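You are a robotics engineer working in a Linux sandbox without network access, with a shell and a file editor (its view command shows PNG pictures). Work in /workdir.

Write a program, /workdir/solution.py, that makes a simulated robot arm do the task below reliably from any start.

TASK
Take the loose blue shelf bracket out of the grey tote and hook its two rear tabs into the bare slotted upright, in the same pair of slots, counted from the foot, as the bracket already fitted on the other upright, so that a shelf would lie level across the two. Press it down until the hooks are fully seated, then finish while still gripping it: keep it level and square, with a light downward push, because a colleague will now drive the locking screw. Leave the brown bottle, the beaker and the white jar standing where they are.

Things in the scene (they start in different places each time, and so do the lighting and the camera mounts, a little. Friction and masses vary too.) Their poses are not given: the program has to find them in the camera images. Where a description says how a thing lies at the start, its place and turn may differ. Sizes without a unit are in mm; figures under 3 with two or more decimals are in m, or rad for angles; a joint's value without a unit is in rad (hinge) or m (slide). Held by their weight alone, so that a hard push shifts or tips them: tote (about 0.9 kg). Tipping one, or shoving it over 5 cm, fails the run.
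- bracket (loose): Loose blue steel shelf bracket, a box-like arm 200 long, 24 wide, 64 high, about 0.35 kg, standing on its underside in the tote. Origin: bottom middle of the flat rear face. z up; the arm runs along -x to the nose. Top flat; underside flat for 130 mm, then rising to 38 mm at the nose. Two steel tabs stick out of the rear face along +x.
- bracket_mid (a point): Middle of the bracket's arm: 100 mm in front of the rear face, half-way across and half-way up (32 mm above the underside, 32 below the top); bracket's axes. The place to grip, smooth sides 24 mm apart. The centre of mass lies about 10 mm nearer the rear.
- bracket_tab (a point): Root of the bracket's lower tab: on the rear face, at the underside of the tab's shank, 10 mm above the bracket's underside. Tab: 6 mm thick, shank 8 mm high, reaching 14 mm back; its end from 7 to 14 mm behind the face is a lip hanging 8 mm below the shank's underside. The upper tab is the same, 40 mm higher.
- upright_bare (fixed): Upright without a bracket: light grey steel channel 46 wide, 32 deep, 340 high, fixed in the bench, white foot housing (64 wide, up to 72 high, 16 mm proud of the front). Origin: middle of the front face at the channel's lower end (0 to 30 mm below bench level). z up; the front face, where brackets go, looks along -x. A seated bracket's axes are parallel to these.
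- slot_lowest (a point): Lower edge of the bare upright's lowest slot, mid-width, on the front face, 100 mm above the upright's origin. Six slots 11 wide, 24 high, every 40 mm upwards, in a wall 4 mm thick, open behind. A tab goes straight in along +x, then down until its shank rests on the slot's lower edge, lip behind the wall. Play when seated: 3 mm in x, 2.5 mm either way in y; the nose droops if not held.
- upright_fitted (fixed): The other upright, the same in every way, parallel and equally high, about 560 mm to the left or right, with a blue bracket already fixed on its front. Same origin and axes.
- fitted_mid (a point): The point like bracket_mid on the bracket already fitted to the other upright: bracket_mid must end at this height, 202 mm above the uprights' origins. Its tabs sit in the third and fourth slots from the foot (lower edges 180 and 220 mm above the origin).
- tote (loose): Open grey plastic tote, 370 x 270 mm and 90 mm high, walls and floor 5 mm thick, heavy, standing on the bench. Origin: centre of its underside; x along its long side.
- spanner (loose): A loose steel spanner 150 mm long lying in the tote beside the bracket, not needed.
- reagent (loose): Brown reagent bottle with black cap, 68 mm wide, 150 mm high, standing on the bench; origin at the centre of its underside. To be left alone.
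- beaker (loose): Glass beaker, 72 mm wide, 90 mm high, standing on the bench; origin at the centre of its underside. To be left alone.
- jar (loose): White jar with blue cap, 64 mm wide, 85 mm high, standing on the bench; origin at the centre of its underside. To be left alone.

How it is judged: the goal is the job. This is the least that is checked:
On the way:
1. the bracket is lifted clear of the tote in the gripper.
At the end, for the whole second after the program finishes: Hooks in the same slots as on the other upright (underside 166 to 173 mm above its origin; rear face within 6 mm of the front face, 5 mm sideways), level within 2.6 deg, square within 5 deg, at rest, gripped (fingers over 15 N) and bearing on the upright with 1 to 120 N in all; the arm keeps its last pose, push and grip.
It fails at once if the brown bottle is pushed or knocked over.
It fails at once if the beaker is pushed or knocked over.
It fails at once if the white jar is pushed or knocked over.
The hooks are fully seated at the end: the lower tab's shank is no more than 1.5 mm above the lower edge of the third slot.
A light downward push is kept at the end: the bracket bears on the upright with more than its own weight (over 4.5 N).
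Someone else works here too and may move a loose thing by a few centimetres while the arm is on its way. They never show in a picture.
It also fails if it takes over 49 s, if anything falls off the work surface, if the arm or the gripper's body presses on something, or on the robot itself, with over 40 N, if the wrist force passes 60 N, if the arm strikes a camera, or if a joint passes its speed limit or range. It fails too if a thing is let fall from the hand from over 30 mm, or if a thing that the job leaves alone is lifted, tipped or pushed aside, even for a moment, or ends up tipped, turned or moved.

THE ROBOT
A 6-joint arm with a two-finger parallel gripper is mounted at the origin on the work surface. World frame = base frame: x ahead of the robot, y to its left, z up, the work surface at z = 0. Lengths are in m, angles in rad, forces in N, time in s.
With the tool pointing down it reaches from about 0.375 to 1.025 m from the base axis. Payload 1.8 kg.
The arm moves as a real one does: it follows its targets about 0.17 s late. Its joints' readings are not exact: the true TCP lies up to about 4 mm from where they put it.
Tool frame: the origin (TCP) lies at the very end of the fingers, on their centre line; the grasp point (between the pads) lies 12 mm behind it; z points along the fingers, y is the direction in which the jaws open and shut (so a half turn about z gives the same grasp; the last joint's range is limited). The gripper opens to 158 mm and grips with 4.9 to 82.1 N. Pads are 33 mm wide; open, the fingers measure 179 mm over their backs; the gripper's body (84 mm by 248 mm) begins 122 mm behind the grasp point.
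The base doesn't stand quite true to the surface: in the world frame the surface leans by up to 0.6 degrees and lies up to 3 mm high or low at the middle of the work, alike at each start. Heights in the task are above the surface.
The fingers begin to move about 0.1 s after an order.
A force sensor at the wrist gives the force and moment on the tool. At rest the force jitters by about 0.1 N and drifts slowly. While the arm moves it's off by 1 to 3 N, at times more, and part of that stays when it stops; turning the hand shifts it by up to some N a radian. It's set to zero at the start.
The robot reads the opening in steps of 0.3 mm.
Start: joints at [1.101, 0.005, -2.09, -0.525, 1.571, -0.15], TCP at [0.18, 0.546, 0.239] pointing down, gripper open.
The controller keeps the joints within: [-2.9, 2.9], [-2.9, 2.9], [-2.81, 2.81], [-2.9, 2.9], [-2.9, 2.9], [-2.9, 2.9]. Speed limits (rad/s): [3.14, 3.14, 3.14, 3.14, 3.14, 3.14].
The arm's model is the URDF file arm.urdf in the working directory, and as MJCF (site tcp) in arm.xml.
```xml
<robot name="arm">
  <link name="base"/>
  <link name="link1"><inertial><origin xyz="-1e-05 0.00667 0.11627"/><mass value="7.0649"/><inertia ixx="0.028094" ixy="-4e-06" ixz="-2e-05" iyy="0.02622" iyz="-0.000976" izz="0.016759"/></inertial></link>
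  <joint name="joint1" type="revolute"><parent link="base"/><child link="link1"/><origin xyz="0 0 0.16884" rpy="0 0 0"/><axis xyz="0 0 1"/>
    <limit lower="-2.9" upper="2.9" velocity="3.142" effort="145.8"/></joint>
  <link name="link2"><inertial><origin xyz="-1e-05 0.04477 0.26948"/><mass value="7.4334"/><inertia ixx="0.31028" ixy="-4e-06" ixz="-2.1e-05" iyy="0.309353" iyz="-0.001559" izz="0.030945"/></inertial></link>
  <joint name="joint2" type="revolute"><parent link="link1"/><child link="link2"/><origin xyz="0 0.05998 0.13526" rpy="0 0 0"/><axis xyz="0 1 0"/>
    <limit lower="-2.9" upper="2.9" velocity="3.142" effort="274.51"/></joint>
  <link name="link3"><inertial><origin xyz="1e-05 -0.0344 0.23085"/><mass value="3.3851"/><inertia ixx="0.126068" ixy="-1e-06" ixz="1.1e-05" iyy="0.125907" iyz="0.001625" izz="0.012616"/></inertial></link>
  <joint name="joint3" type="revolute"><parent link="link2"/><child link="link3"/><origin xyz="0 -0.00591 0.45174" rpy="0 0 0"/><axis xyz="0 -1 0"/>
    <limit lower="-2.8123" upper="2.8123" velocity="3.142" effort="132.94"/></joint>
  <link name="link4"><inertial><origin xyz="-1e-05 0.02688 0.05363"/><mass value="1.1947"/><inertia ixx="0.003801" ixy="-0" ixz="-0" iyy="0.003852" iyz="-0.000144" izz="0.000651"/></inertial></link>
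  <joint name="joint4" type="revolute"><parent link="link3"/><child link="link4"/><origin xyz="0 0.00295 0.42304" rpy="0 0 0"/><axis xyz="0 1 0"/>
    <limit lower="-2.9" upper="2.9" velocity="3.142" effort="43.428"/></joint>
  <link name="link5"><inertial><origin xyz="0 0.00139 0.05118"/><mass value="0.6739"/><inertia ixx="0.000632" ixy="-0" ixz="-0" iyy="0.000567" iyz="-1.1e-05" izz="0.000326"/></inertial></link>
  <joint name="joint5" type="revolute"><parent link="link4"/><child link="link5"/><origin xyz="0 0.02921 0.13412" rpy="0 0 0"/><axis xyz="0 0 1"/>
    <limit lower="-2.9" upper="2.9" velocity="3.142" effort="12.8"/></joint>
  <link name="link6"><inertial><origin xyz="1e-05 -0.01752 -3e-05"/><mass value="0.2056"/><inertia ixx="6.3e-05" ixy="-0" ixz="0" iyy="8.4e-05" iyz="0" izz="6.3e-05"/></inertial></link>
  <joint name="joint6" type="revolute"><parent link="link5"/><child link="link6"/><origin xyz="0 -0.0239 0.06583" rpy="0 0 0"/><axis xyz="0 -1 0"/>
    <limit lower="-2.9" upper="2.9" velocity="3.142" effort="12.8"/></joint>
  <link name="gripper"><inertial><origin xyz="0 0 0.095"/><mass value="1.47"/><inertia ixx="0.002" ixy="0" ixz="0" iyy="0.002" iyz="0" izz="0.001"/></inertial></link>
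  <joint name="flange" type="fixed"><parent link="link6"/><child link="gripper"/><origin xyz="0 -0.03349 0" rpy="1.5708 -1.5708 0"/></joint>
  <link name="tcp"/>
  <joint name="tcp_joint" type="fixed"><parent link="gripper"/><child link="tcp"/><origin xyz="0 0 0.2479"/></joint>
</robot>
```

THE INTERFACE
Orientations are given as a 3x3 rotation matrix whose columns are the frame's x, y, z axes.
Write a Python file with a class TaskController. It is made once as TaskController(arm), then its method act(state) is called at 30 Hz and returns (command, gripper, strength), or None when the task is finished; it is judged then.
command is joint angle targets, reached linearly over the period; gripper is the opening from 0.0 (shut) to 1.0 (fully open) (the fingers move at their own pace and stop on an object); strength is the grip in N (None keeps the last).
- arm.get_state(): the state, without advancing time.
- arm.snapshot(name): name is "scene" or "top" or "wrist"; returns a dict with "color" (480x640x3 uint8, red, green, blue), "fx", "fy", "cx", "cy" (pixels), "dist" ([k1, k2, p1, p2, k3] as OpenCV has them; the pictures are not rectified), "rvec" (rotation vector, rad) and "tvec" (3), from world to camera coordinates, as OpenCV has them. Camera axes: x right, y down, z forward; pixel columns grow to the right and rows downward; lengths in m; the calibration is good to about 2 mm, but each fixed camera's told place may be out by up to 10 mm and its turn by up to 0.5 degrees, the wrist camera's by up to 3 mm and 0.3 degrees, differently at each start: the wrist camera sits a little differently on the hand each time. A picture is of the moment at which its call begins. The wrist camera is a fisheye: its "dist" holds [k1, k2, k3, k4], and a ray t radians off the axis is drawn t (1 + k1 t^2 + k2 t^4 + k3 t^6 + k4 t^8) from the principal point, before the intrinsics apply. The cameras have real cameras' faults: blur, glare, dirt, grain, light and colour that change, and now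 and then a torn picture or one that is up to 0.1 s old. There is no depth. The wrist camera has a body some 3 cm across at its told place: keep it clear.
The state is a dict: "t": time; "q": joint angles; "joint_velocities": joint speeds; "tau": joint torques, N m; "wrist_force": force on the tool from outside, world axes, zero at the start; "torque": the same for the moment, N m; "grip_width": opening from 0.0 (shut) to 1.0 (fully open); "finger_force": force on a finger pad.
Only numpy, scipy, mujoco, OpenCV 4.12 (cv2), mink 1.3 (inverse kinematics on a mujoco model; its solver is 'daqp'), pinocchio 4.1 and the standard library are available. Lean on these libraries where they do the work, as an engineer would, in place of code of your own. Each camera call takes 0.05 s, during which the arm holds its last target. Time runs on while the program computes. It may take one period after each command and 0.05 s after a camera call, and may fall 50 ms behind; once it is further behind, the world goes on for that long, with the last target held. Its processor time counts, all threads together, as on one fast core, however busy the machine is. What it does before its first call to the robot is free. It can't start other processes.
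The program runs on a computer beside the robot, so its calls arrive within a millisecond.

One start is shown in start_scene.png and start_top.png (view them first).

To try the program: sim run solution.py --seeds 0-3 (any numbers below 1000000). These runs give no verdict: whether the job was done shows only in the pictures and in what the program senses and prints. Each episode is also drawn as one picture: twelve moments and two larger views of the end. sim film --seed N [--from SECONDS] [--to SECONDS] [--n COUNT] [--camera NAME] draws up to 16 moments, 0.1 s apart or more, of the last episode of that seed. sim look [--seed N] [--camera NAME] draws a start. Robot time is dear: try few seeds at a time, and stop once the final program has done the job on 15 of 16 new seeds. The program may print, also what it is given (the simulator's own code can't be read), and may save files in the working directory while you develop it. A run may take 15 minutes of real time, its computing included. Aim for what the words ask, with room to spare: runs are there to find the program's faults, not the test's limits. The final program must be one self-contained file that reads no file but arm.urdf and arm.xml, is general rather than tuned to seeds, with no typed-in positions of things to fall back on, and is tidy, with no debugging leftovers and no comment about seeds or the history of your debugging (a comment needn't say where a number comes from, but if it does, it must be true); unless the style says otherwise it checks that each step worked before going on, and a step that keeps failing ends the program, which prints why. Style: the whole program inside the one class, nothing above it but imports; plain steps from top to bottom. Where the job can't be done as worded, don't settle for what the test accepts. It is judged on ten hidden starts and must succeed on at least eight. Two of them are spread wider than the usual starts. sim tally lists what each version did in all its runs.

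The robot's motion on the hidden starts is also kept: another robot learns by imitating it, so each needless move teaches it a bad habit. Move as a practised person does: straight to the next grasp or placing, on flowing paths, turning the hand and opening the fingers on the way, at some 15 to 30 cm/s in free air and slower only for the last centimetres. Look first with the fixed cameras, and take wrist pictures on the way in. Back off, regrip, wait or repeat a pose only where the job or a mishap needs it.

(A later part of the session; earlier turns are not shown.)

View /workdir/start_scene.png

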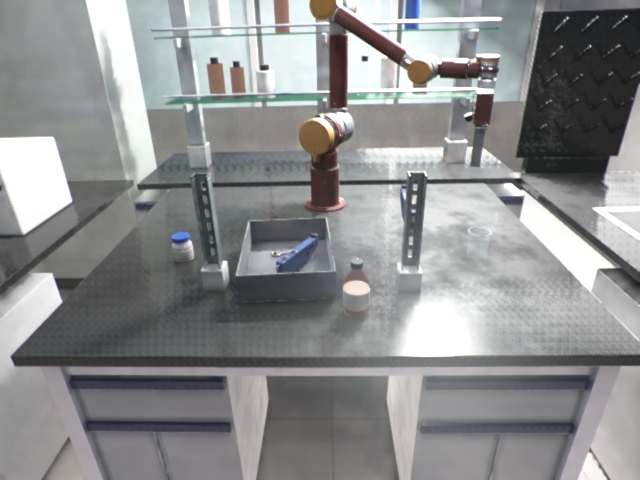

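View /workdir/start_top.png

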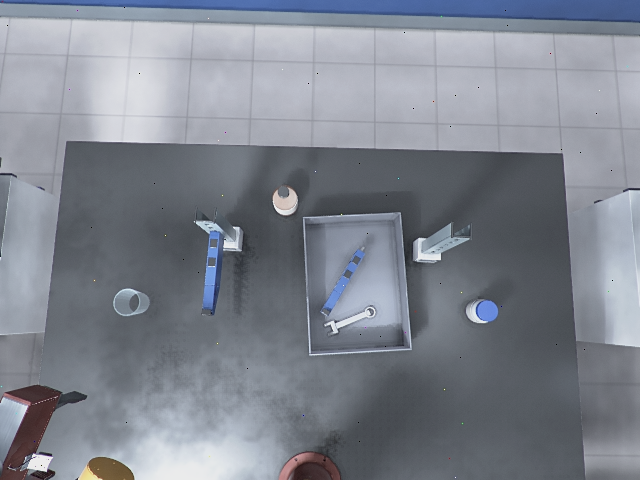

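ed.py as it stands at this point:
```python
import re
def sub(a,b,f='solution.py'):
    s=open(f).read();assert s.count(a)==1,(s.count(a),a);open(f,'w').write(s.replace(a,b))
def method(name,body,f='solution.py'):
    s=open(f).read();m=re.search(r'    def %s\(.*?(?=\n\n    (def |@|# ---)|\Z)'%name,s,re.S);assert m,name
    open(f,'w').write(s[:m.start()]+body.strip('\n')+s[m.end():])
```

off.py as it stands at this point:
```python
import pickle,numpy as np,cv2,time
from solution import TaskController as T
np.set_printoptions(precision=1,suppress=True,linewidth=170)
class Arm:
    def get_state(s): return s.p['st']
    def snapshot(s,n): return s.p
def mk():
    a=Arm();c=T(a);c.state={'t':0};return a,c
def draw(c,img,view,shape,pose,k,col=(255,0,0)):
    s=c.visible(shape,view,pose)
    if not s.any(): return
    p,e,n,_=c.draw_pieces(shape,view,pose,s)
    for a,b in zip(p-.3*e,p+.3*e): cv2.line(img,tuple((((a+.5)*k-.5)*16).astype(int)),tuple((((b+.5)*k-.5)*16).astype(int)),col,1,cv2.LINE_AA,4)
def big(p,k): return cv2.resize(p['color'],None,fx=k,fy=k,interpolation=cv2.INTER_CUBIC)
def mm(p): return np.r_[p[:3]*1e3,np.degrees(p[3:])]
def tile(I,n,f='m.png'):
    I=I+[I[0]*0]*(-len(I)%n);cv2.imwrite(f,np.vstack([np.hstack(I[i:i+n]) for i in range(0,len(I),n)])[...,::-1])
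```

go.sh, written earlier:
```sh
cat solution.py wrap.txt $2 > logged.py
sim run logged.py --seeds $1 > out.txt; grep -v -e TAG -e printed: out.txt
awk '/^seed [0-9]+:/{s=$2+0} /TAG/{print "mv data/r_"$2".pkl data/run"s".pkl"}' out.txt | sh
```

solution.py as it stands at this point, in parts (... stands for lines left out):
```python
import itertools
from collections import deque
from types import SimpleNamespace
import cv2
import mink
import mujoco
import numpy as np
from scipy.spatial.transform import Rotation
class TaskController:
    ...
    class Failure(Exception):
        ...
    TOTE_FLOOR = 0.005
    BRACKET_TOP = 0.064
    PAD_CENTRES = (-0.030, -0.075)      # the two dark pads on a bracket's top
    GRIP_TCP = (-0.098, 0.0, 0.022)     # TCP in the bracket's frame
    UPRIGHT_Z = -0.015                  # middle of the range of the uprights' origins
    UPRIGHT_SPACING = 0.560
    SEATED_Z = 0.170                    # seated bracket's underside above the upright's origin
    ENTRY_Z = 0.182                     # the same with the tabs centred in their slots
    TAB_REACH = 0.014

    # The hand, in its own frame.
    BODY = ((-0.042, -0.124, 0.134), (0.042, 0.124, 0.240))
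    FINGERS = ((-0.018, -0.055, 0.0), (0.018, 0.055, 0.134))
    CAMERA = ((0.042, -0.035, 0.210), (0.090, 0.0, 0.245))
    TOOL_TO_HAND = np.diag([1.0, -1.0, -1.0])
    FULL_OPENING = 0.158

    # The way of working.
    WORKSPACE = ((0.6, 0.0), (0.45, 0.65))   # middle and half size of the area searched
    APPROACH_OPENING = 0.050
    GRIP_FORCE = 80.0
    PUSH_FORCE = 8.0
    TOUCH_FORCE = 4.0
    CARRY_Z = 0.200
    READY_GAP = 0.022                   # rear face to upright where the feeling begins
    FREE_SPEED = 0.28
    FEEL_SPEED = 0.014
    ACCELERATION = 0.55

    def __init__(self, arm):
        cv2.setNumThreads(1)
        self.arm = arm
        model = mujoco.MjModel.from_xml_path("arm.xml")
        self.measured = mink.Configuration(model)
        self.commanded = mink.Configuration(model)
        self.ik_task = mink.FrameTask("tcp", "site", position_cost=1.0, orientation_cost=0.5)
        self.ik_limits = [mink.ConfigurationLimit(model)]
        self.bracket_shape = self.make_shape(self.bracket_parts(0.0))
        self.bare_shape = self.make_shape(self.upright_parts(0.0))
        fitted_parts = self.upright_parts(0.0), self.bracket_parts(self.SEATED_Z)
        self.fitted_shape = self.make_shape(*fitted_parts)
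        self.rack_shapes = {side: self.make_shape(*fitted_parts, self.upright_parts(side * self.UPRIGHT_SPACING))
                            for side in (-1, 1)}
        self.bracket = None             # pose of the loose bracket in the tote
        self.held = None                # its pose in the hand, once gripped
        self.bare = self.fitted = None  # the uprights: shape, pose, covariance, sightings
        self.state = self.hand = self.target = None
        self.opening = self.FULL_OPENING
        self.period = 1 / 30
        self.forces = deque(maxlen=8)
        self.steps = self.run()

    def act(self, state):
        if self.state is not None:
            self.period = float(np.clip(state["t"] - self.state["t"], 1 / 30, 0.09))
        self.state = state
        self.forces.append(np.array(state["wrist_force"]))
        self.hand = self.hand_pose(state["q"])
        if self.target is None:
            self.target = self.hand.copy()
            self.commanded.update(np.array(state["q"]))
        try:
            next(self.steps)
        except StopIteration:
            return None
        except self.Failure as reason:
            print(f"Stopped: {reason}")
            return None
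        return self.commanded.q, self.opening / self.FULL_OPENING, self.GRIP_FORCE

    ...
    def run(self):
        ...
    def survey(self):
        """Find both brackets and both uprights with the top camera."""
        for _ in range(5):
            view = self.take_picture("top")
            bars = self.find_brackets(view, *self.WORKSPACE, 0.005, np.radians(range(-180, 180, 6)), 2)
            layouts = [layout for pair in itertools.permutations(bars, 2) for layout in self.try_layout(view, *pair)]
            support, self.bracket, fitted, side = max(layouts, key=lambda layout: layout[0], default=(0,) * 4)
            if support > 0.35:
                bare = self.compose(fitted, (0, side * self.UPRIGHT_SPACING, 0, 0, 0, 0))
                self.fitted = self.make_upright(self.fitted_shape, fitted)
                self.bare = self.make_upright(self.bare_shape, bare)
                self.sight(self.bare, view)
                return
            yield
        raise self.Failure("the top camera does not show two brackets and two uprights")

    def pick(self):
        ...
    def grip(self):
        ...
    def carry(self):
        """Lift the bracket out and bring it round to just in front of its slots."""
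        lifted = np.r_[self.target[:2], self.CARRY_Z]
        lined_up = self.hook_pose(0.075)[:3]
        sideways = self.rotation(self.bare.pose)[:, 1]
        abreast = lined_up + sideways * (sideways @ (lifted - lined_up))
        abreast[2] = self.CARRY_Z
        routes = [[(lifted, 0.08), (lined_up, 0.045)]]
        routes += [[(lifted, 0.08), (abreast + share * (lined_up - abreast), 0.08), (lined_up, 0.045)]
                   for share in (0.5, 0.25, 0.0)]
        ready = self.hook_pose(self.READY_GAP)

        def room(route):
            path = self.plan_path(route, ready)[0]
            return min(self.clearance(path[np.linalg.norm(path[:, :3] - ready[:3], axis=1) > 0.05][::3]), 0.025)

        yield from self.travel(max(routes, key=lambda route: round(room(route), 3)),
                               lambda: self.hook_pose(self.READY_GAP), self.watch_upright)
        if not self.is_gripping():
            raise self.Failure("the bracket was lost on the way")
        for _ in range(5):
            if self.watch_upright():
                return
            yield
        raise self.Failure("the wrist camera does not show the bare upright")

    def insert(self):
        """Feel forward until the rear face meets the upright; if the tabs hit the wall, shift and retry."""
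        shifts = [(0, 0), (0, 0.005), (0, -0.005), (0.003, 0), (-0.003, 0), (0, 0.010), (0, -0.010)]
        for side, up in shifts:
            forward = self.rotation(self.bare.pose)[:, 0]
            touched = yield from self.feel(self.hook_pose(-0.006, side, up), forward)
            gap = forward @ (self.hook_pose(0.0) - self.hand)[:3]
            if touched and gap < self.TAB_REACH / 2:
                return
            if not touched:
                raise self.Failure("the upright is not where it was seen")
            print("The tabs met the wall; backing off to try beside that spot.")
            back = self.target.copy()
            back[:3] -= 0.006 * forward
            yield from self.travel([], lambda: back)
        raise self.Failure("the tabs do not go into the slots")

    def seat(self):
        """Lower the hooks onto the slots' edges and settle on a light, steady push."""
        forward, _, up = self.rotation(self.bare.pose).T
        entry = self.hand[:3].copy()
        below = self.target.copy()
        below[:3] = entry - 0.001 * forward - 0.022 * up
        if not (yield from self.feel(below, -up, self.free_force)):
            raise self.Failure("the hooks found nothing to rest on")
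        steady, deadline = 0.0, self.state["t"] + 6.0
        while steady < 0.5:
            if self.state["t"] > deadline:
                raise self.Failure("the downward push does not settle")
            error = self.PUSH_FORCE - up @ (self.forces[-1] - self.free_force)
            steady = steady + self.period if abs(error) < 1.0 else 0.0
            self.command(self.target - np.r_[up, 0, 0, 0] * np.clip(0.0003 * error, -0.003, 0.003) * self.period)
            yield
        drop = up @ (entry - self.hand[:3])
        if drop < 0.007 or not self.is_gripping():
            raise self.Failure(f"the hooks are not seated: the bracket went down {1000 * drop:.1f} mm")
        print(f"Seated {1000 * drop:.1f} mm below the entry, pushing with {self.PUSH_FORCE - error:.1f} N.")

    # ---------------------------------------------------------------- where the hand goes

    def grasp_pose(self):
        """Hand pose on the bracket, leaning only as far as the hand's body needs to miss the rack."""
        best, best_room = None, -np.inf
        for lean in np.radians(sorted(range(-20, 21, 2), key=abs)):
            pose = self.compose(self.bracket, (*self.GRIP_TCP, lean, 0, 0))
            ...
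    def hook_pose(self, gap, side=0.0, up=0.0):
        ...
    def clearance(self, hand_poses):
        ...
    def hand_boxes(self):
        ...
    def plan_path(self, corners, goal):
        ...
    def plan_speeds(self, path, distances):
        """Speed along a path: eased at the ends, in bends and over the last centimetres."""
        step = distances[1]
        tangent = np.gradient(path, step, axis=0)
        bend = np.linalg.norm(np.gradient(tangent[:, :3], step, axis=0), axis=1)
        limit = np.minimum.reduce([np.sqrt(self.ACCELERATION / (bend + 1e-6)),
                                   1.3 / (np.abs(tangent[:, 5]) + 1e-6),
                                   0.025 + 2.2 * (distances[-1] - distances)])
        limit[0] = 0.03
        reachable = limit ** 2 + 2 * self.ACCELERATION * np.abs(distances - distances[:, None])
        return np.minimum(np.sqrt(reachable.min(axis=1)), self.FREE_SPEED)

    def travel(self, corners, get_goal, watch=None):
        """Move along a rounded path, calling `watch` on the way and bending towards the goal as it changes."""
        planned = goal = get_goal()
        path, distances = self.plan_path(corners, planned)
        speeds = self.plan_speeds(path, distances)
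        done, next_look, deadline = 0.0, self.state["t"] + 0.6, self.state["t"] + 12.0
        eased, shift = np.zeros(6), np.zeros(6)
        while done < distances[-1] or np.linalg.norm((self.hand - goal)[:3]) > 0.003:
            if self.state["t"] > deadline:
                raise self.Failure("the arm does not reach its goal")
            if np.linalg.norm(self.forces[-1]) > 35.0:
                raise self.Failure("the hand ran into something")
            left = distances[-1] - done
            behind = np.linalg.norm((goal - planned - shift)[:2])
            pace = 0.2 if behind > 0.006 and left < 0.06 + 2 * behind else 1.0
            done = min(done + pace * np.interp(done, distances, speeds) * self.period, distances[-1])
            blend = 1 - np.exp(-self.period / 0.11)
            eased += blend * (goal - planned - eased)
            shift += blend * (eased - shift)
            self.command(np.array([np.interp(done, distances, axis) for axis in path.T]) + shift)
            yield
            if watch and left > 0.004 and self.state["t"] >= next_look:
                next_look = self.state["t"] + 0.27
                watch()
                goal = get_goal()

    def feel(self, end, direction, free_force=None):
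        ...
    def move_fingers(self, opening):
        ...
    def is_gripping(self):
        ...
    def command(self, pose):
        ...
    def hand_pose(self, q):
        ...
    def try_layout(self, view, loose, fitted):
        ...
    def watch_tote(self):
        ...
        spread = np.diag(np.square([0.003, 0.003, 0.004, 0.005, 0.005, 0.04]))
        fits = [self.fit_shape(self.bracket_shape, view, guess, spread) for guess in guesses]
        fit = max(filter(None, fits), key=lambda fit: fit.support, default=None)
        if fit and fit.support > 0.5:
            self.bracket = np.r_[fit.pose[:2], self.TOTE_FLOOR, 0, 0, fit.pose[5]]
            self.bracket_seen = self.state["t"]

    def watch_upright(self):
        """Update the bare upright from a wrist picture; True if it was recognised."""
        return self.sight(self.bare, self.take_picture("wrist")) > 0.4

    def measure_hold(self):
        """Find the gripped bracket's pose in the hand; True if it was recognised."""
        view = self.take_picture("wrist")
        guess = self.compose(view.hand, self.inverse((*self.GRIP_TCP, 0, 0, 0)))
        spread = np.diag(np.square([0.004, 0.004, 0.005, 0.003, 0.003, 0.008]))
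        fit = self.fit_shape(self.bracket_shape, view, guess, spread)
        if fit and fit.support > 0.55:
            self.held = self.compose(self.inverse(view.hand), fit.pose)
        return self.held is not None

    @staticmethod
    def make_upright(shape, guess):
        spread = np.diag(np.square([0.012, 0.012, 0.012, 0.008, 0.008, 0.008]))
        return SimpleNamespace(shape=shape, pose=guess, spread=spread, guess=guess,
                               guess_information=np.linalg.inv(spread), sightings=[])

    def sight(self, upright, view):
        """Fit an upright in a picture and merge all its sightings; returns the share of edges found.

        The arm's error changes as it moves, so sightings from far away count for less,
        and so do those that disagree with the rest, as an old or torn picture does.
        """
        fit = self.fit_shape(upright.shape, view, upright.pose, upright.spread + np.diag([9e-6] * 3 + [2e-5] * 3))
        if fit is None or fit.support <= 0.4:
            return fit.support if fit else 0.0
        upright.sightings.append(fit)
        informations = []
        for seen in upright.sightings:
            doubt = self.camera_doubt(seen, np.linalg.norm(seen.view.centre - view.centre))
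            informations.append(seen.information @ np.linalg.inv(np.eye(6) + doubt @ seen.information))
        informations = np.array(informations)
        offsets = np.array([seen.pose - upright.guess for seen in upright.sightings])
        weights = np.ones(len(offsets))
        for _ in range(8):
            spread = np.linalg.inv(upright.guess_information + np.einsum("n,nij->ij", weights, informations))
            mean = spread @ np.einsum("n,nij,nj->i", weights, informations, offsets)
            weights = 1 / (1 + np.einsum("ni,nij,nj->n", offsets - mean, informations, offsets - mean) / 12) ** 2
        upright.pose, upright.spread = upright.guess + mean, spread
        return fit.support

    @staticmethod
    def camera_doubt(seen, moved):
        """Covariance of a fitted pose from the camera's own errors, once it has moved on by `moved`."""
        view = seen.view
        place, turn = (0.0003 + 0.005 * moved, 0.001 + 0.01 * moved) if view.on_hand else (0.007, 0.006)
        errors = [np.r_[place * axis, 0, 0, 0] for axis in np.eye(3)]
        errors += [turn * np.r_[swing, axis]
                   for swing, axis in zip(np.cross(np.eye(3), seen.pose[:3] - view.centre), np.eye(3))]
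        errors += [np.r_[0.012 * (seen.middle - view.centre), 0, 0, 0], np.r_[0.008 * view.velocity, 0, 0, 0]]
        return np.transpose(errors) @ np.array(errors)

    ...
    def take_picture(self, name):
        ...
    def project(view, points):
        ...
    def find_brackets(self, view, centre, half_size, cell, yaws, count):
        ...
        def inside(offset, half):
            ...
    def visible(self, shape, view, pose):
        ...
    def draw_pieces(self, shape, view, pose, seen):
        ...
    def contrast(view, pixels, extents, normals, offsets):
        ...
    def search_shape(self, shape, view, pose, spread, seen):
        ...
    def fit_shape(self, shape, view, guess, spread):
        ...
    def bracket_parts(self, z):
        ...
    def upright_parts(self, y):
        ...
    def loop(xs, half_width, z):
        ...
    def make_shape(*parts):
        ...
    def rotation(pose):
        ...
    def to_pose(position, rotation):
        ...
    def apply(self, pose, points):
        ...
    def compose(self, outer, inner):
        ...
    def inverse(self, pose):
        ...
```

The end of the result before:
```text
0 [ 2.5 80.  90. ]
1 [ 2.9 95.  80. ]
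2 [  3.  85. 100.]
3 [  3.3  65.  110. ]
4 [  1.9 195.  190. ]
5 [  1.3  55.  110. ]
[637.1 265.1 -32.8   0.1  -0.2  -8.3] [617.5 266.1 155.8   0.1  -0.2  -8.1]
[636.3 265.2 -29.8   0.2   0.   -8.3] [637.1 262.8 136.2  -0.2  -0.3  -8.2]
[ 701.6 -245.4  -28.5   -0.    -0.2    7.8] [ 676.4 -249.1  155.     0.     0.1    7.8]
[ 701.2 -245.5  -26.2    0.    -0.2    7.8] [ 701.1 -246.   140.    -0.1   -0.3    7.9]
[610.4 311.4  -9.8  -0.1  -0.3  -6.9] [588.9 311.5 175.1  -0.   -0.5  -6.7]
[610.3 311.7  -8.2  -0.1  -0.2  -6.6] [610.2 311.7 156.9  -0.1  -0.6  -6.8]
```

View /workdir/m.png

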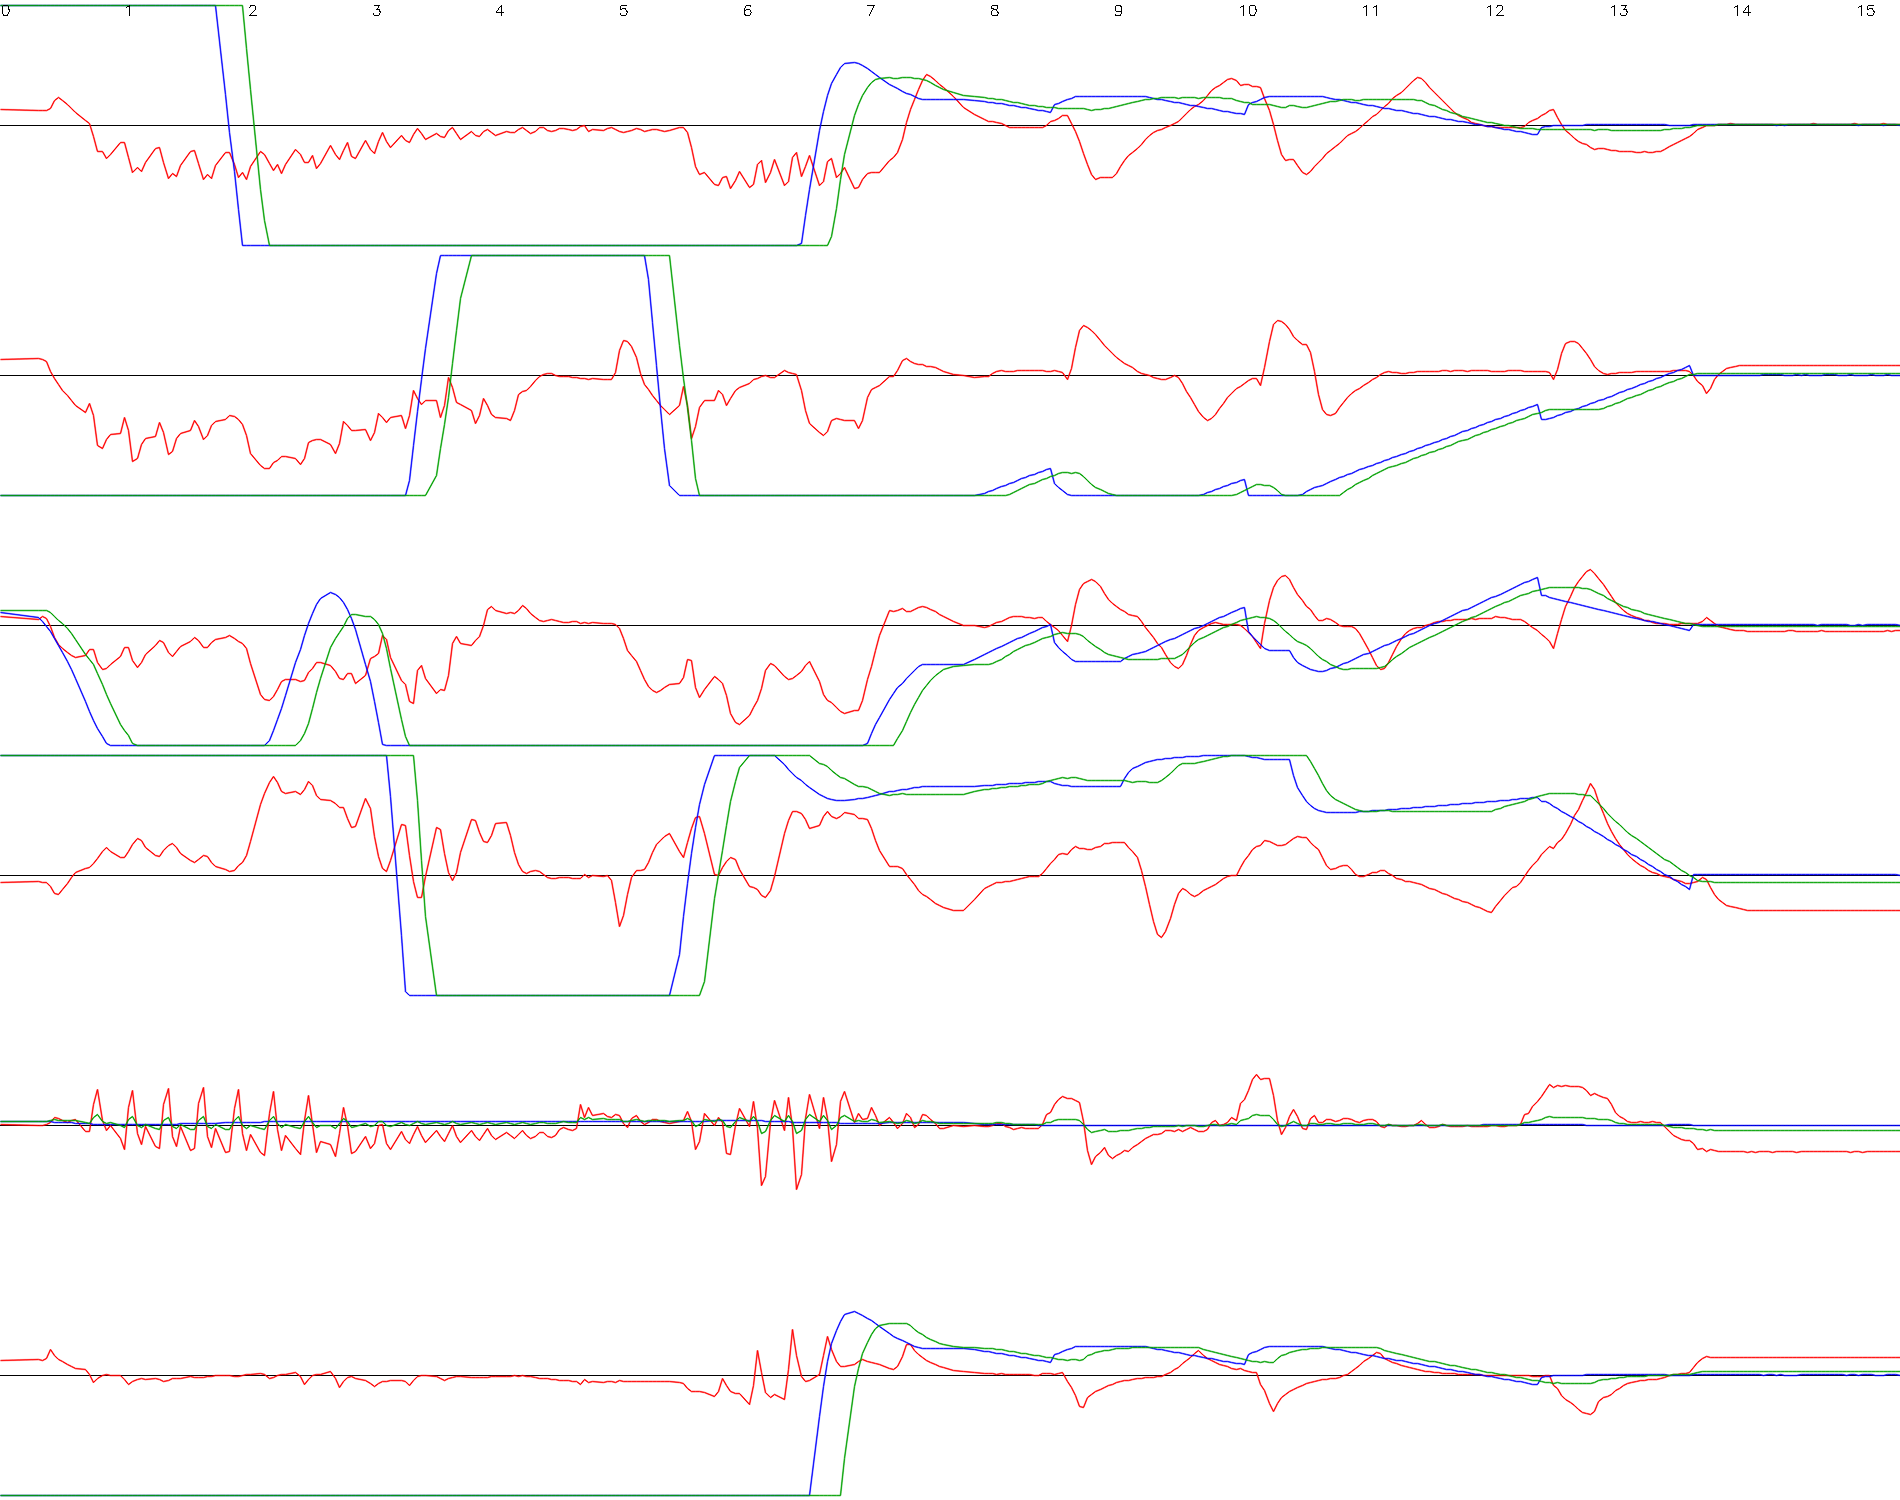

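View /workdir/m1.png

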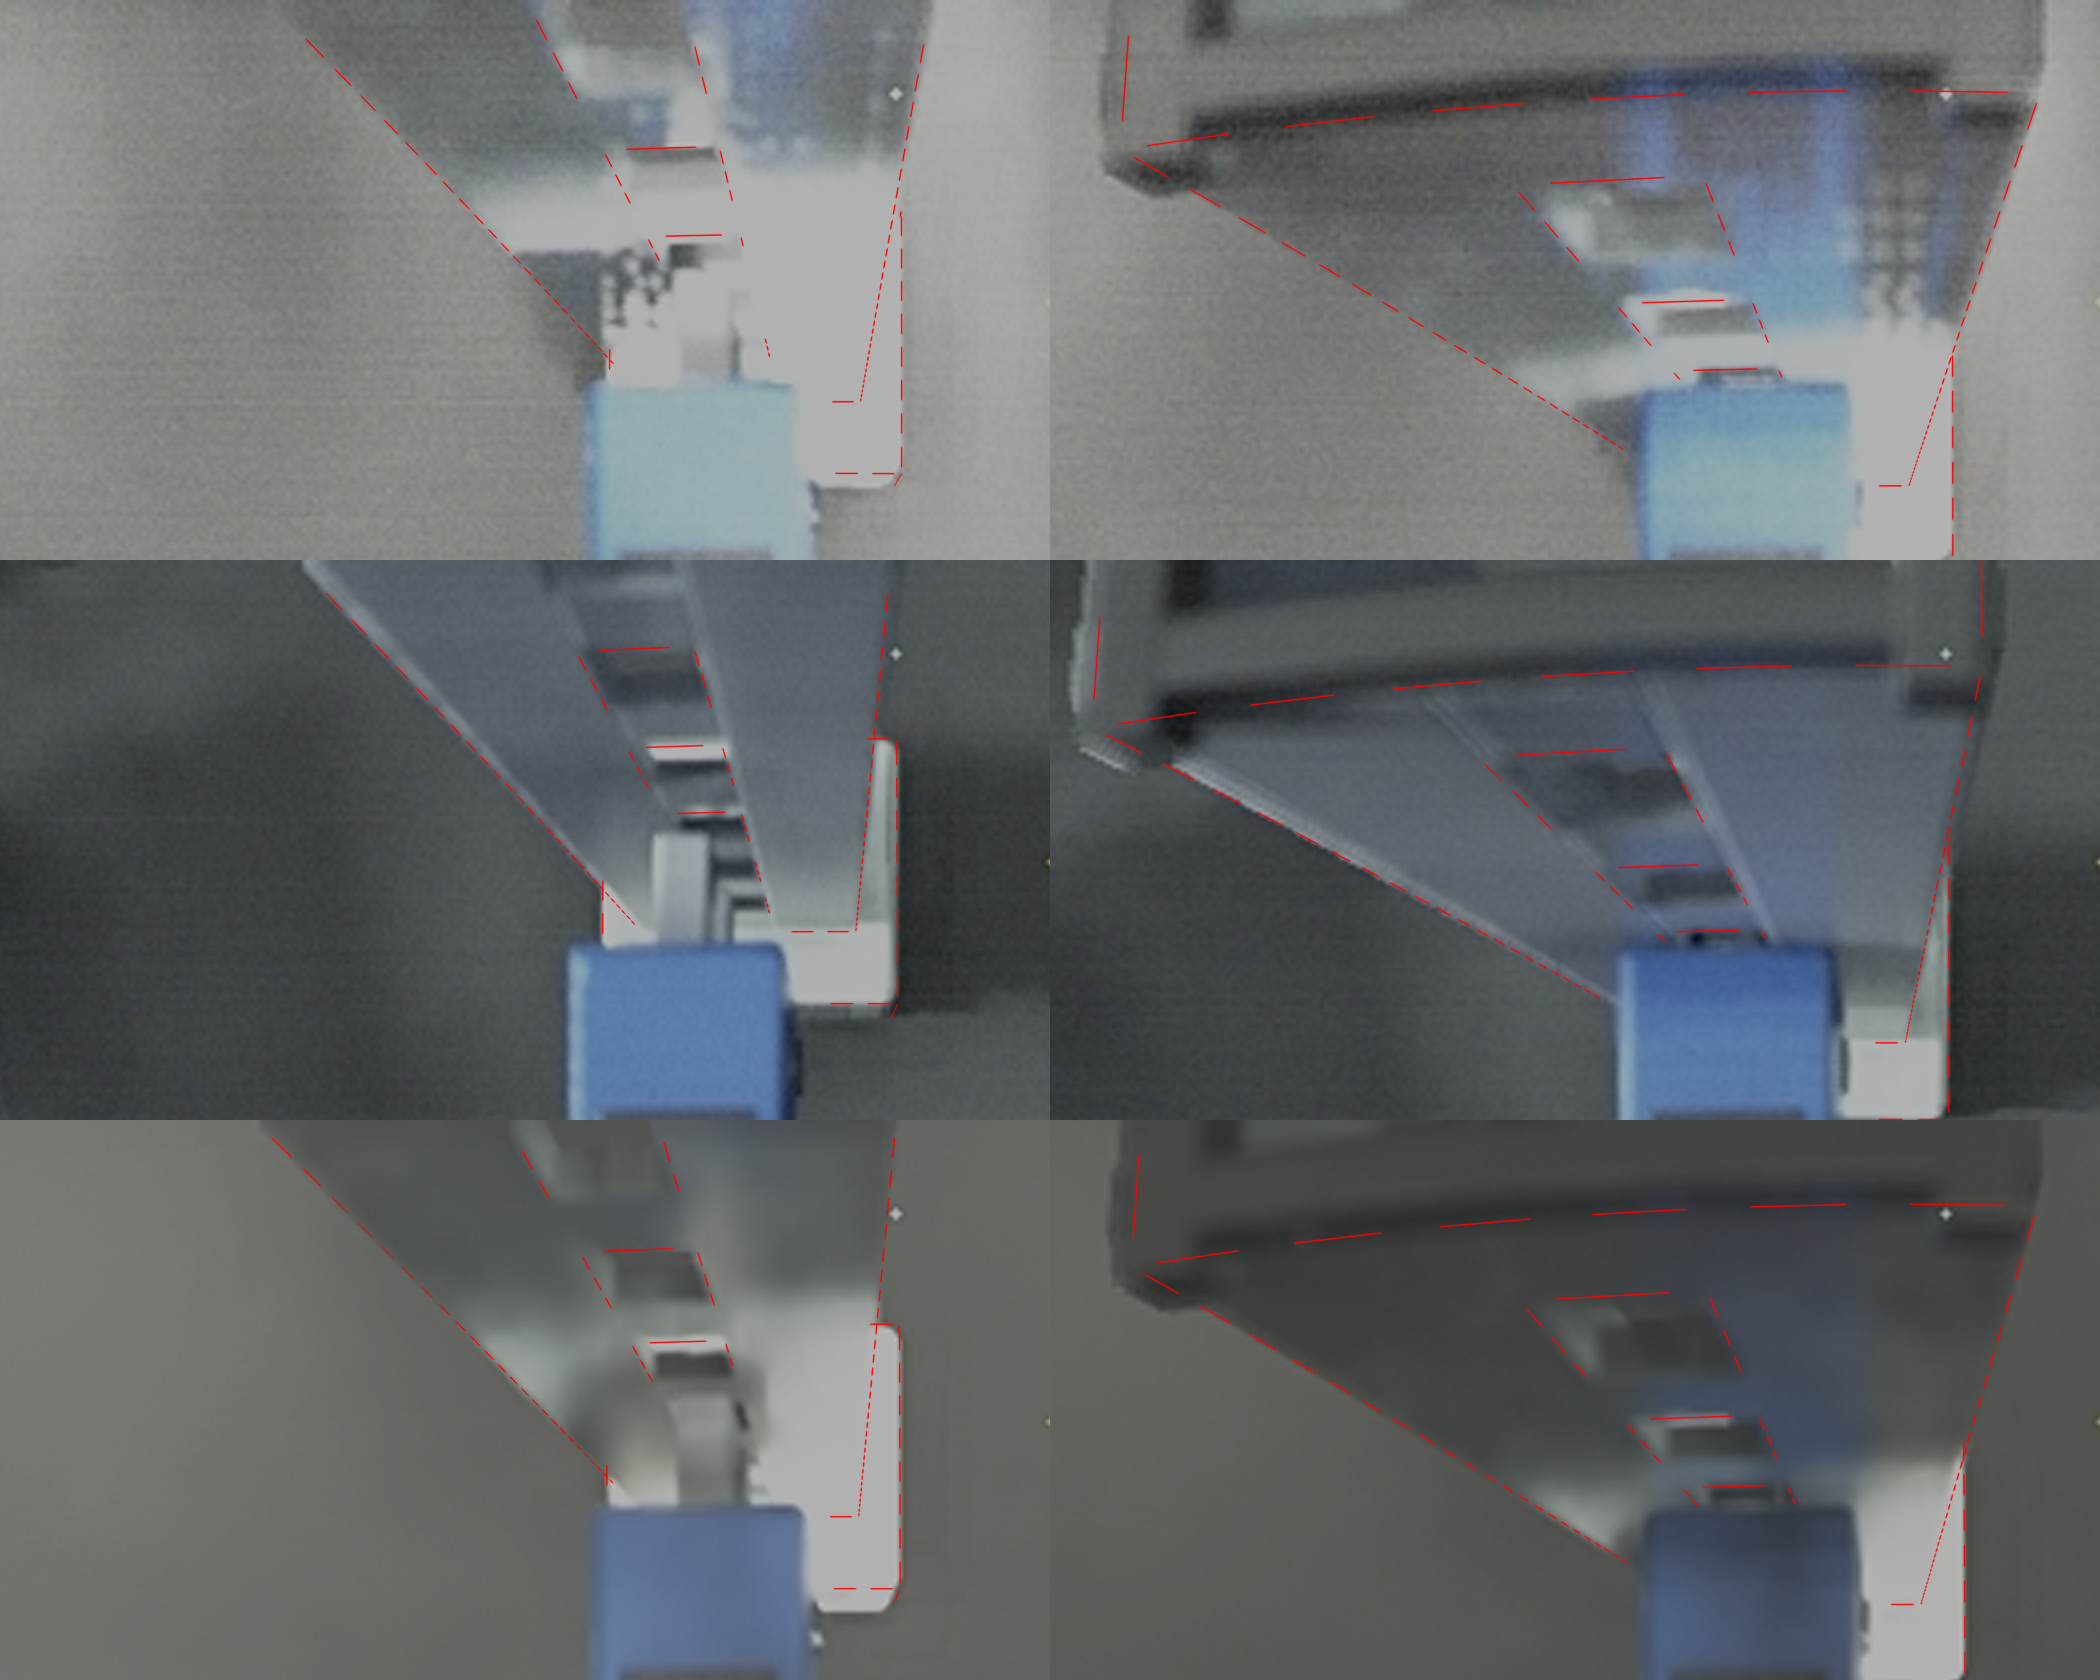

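```bash
cd /workdir; python3 - <<'E'
from ed import *
s=open('solution.py').read()
s=s.replace('''        if self.state is not None:
            self.period = float(np.clip(state["t"] - self.state["t"], 1 / 30, 0.09))
''','').replace('        self.period = 1 / 30\n','').replace('self.period','self.PERIOD')
open('solution.py','w').write(s)
sub('    FULL_OPENING = 0.158\n','    FULL_OPENING = 0.158\n    PERIOD = 1 / 30\n')
sub('FREE_SPEED = 0.28','FREE_SPEED = 0.29');sub('FEEL_SPEED = 0.014','FEEL_SPEED = 0.018');sub('PUSH_FORCE = 8.0','PUSH_FORCE = 9.0');sub('READY_GAP = 0.022','READY_GAP = 0.024')
sub('0.025 + 2.2 *','self.FEEL_SPEED + 2.2 *')
sub('''        for _ in range(5):
            if self.watch_upright():
                return
            yield
''','''        for _ in range(10):
            self.watch_upright()
            if any(np.linalg.norm((seen.view.hand - self.hand)[:3]) < 0.04 for seen in self.bare.sightings):
                return
            yield
''')
sub('lambda: self.hook_pose(self.READY_GAP), self.watch_upright)','lambda: self.hook_pose(self.READY_GAP), self.watch_upright, within=0.008)')
sub('get_goal, watch=None)','get_goal, watch=None, within=0.003)');sub('[:3]) > 0.003:','[:3]) > within:')
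sub('left > 0.004 and','left > 0.006 and');sub('self.state["t"] + 0.27','self.state["t"] + 0.33')
method('watch_upright','''
    def watch_upright(self):
        self.sight(self.bare, self.take_picture("wrist"))
''')
method('insert','''
    def insert(self):
        """Feel forward until the rear face meets the upright; if the tabs hit the wall, shift and retry."""
        forward = self.rotation(self.bare.pose)[:, 0]
        shifts = [(0, 0), (0, -0.005), (0, 0.005), (0.003, 0), (-0.003, 0), (0, -0.010), (0, 0.010)]
        for attempt, shift in enumerate(shifts):
            if attempt:
                print("The tabs met the wall; backing off to try beside that spot.")
                back = self.target[:3] - 0.012 * forward
                yield from self.travel([(back, 0.005)], lambda: self.hook_pose(0.032, *shift))
            if not (yield from self.feel(self.hook_pose(-0.008, *shift), forward, weigh=True)):
                raise self.Failure("the upright is not where it was seen")
            if forward @ (self.hook_pose(0.0) - self.hand)[:3] < self.TAB_REACH / 2:
                return
        raise self.Failure("the tabs do not go into the slots")
''')
method('seat','''
    def seat(self):
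        """Lower the hooks onto the slots' edges and settle on a light, steady push."""
        axes = self.rotation(self.bare.pose)
        forward, _, up = axes.T
        entry = self.hand[:3].copy()
        if not (yield from self.feel(np.r_[entry - 0.0007 * forward - 0.022 * up, self.target[3:]], -up)):
            raise self.Failure("the hooks found nothing to rest on")
        wanted = np.array([-2.0, 0.0, self.PUSH_FORCE])     # the rear face stays lightly on the upright
        steady, deadline = 0.0, self.state["t"] + 8.0
        while steady < 0.4:
            if self.state["t"] > deadline:
                raise self.Failure("the downward push does not settle")
            excess = (self.forces[-1] - self.free_force) @ axes - wanted
            steady = steady + self.PERIOD if np.all(np.abs(excess) < (5.0, 5.0, 1.2)) else 0.0
            velocity = axes @ np.clip(excess * (0.0002, 0.0002, 0.0004), -0.003, 0.003)
            self.command(self.target + np.r_[velocity * self.PERIOD, 0, 0, 0])
            yield
        drop = up @ (entry - self.hand[:3])
        if drop < 0.006 or not self.is_gripping():
            raise self.Failure(f"the hooks are not seated: the bracket went down {1000 * drop:.1f} mm")
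        print(f"Seated {1000 * drop:.1f} mm below the entry, bearing down with {wanted[2] + excess[2]:.1f} N.")
''')
method('feel','''
    def feel(self, end, direction, weigh=False):
        """Creep along the line that runs in `direction` to `end`; stop and return True on a touch.

        With `weigh`, the first moments, still in free air, give the force that counts as no touch.
        """
        along = np.r_[direction, 0, 0, 0]
        start = self.state["t"]
        while along @ (end - self.target) > -0.003:
            if weigh and self.state["t"] < start + 0.25:
                self.free_force = np.mean(self.forces, axis=0)
            offset = end - self.target
            self.command(self.target + 0.3 * (offset - along * (along @ offset)) + along * self.FEEL_SPEED * self.PERIOD)
            yield
            if direction @ (self.free_force - self.forces[-1]) > self.TOUCH_FORCE:
                self.command(self.target - along * (along @ (self.target - self.hand)))
                return True
        return False
''')
sub('self.state = self.hand = self.target = None','self.state = self.hand = self.target = self.free_force = None')
sub('''        if fit is None or fit.support <= 0.4:
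            return fit.support if fit else 0.0''','''        if fit is None or fit.support <= 0.25:
            return''')
sub('''spread
        return fit.support''','spread');sub('; returns the share of edges found.','.')
sub('0.012 * (seen.middle','0.035 * (seen.middle')
E
cat > ev.py <<'E'
from off import *
import sys,glob
def replay(f):
    L,P=pickle.load(open(f,'rb'));a,c=mk();a.p=P[0];list(c.survey())
    for p in P:
        if p['name']!='wrist' or p['label']=='after': continue
        a.p=p;c.state=p['st'];c.hand=c.hand_pose(p['st']['q'])
        if p['label']=='pick': c.watch_tote()
        elif p['label']=='grip': c.measure_hold()
        else: c.watch_upright()
    B=c.compose(L[-1]['hand'],c.held);a.p=P[-2];v=c.take_picture('wrist')
    f2=c.fit_shape(c.bare_shape,v,c.bare.pose,np.diag(np.square([.003,.003,.004,.005,.005,.01])))
    return c,mm(c.compose(c.inverse(c.bare.pose),B)),mm(c.compose(c.inverse(c.fitted.pose),B)),mm(c.compose(c.inverse(f2.pose),B)),B
if __name__=='__main__':
  E=[]
  for f in sorted(glob.glob('data/run*.pkl'),key=lambda f:int(f[8:-4])):
    if len(sys.argv)>1 and int(f[8:-4])<int(sys.argv[1]): continue
    c,e,e2,e3,B=replay(f);E.append(np.r_[e[:3],e[1]-e3[1],(B-c.fitted.pose)[2]*1e3]);print(f[8:-4],e,'yerr %.1f'%(e[1]-e3[1]),'fit',e2[:2],'%.1f'%E[-1][4],'held',mm(c.held)[:4],len(c.bare.sightings),len(c.fitted.sightings))
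  print(np.mean(E,0),np.std(E,0))
E
python3 ev.py
```

```text
0 [  0.8  -1.1 204.4   0.1  -0.3   0.1] yerr -0.2 fit [-13.7 553.4] 164.1 held [ 98.1  -2.5 -25.3   0. ] 18 0
1 [  0.3  -0.7 168.   -0.   -0.2   0. ] yerr -0.2 fit [   9.  -556.5] 169.3 held [ 97.8   0.2 -27.   -0.2] 11 8
2 [  1.1   0.2 166.3  -0.   -0.3  -0.1] yerr 0.3 fit [  0.2 556. ] 167.1 held [ 97.9  -2.5 -27.4  -0.3] 18 6
[  0.7  -0.5 179.6  -0.  166.8] [ 0.3  0.5 17.6  0.2  2.1]
```

```bash
cd /workdir; python3 - <<'E'
from ed import *
method('make_upright','''
    def make_upright(shape, guess):
        spread = np.diag(np.square([0.012, 0.012, 0.010, 0.008, 0.008, 0.008]))
        return SimpleNamespace(shape=shape, pose=guess, spread=spread, first_pose=guess, first_spread=spread,
                               sightings=[])
''')
method('sight','''
    def sight(self, upright, view):
        """Look for an upright in a picture, both close to where it is believed to be and farther afield."""
        near = self.fit_shape(upright.shape, view, upright.pose, upright.spread + np.diag([6e-6] * 3 + [2e-5] * 3))
        far = self.fit_shape(upright.shape, view, upright.first_pose, upright.first_spread)
        fit = far if far and far.support > 0.08 + (near.support if near else 0) else near
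        if fit and fit.support > 0.2:
            upright.sightings.append(fit)
            self.merge_sightings(upright)

    def merge_sightings(self, upright):
        """Set an upright's pose to the one that most sightings agree on; old or torn pictures drop out."""
        sightings = upright.sightings
        doubts = np.array([self.camera_doubt(seen, sightings[-1].view) for seen in sightings])
        informations = np.array([seen.information for seen in sightings])
        informations = informations @ np.linalg.inv(np.eye(6) + doubts @ informations)
        trust = np.minimum([seen.support / 0.6 for seen in sightings], 1) ** 2
        offsets = np.array([seen.pose - upright.first_pose for seen in sightings])
        prior = np.linalg.inv(upright.first_spread)
        means = offsets                                     # each sighting starts a candidate
        for _ in range(8):
            misses = offsets - means[:, None]
            agreement = 1 / (1 + np.einsum("cni,nij,cnj->cn", misses, informations, misses) / 12)
            weights = trust * agreement ** 2
            spreads = np.linalg.inv(prior + np.tensordot(weights, informations, 1))
            means = np.einsum("cij,cj->ci", spreads, weights @ np.einsum("nij,nj->ni", informations, offsets))
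        best = np.argmax(agreement @ trust - np.sum(means @ prior * means, axis=1) / 12)
        upright.pose, upright.spread = upright.first_pose + means[best], spreads[best]
''')
sub('''camera_doubt(seen, moved):
        """Covariance of a fitted pose from the camera's own errors, once it has moved on by `moved`."""
        view = seen.view
''','''camera_doubt(seen, latest):
        """Covariance that a camera's own errors give a sighting; the arm's error grows as it moves on."""
        view = seen.view
        moved = np.linalg.norm(view.centre - latest.centre)
''')
E
python3 ev.py; cat > bias.txt <<'E'
TaskController.ENTRY_Z=0.179
E
sh go.sh 9-14 bias.txt; python3 ev.py
```

```text
0 [  0.5  -1.9 169.1  -0.3  -0.2  -0.2] yerr -0.3 fit [-13.7 553.4] 164.1 held [ 98.1  -2.5 -25.3   0. ] 20 0
1 [  0.2  -0.7 168.6  -0.   -0.2   0.1] yerr -0.2 fit [   8.1 -556.5] 170.1 held [ 97.8   0.2 -27.   -0.2] 11 9
2 [  0.8   0.2 167.1  -0.   -0.2  -0.1] yerr 0.3 fit [  0.1 555.8] 166.6 held [ 97.9  -2.5 -27.4  -0.3] 19 6
[  0.5  -0.8 168.3  -0.1 166.9] [0.2 0.9 0.8 0.3 2.4]
seed 9: ran (17.93 s, 0.2 s of it while the program computed)
  peaks (forces smoothed over 0.04 s; joint_speed as a share of its limit): {'wrist_N': 13.67, 'joint_speed': 0.42}
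    Seated 10.4 mm below the entry, bearing down with 9.8 N.
    end t=15.4
seed 10: ran (17.37 s, 0.2 s of it while the program computed)
  peaks (forces smoothed over 0.04 s; joint_speed as a share of its limit): {'wrist_N': 19.78, 'joint_speed': 0.29}
    Seated 11.7 mm below the entry, bearing down with 8.6 N.
    end t=14.9
seed 11: ran (25.1 s, 0.23 s of it while the program computed)
  peaks (forces smoothed over 0.04 s; joint_speed as a share of its limit): {'wrist_N': 23.85, 'joint_speed': 0.31}
    The tabs met the wall; backing off to try beside that spot.
    The tabs met the wall; backing off to try beside that spot.
    Stopped the downward push does not settle
    end t=22.6
seed 12: ran (21.84 s, 0.24 s of it while the program computed)
  peaks (forces smoothed over 0.04 s; joint_speed as a share of its limit): {'wrist_N': 21.07, 'joint_speed': 0.25}
    Stopped the downward push does not settle
    end t=19.3
seed 13: ran (17.43 s, 0.2 s of it while the program computed)
  peaks (forces smoothed over 0.04 s; joint_speed as a share of its limit): {'wrist_N': 22.64, 'joint_speed': 0.26}
    Seated 7.9 mm below the entry, bearing down with 8.3 N.
    end t=14.9
seed 14: ran (22.5 s, 0.22 s of it while the program computed)
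  peaks (forces smoothed over 0.04 s; joint_speed as a share of its limit): {'wrist_N': 14.52, 'joint_speed': 0.25}
    Stopped the downward push does not settle
    end t=20.0
seed 9 drawn, picture: /workdir/pics/film_15_9.png
seed 10 drawn, picture: /workdir/pics/film_15_10.png
seed 11 drawn, picture: /workdir/pics/film_15_11.png
seed 12 drawn, picture: /workdir/pics/film_15_12.png
seed 13 drawn, picture: /workdir/pics/film_15_13.png
seed 14 drawn, picture: /workdir/pics/film_15_14.png
6 run
0 [  0.5  -1.9 169.1  -0.3  -0.2  -0.2] yerr -0.3 fit [-13.7 553.4] 164.1 held [ 98.1  -2.5 -25.3   0. ] 20 0
1 [  0.2  -0.7 168.6  -0.   -0.2   0.1] yerr -0.2 fit [   8.1 -556.5] 170.1 held [ 97.8   0.2 -27.   -0.2] 11 9
2 [  0.8   0.2 167.1  -0.   -0.2  -0.1] yerr 0.3 fit [  0.1 555.8] 166.6 held [ 97.9  -2.5 -27.4  -0.3] 19 6
9 [ -0.8  -1.2 168.1  -0.2  -0.2  -0. ] yerr -0.1 fit [   6.6 -559.4] 170.8 held [ 97.9  -3.2 -25.3  -0. ] 11 7
10 [  0.6   2.2 166.8   0.5  -0.2  -0.1] yerr -0.1 fit [ -2.4 558.1] 170.2 held [ 97.8   0.6 -29.4   0.1] 16 5
11 [ -2.    0.4 174.1  -0.   -0.7  -0.1] yerr -0.6 fit [  1.9 563.2] 162.7 held [ 97.8  -3.2 -24.   -0. ] 19 3
12 [  0.2  -0.8 168.6  -0.   -0.7   0.1] yerr 0.0 fit [   4.  -559.4] 168.6 held [ 98.3  -1.5 -24.7  -0.1] 14 9
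13 [  0.3  -1.5 170.5  -0.5  -0.2   0.2] yerr -0.1 fit [   4.4 -558.7] 172.3 held [ 98.   -3.8 -23.6  -0.1] 15 9
14 [ -1.   -1.2 167.   -0.1  -0.2  -0.1] yerr -0.0 fit [   2.9 -559.8] 170.7 held [ 98.1  -2.4 -25.1  -0.5] 8 10
[ -0.1  -0.5 168.9  -0.1 168.5] [0.9 1.2 2.2 0.2 3.1]
```

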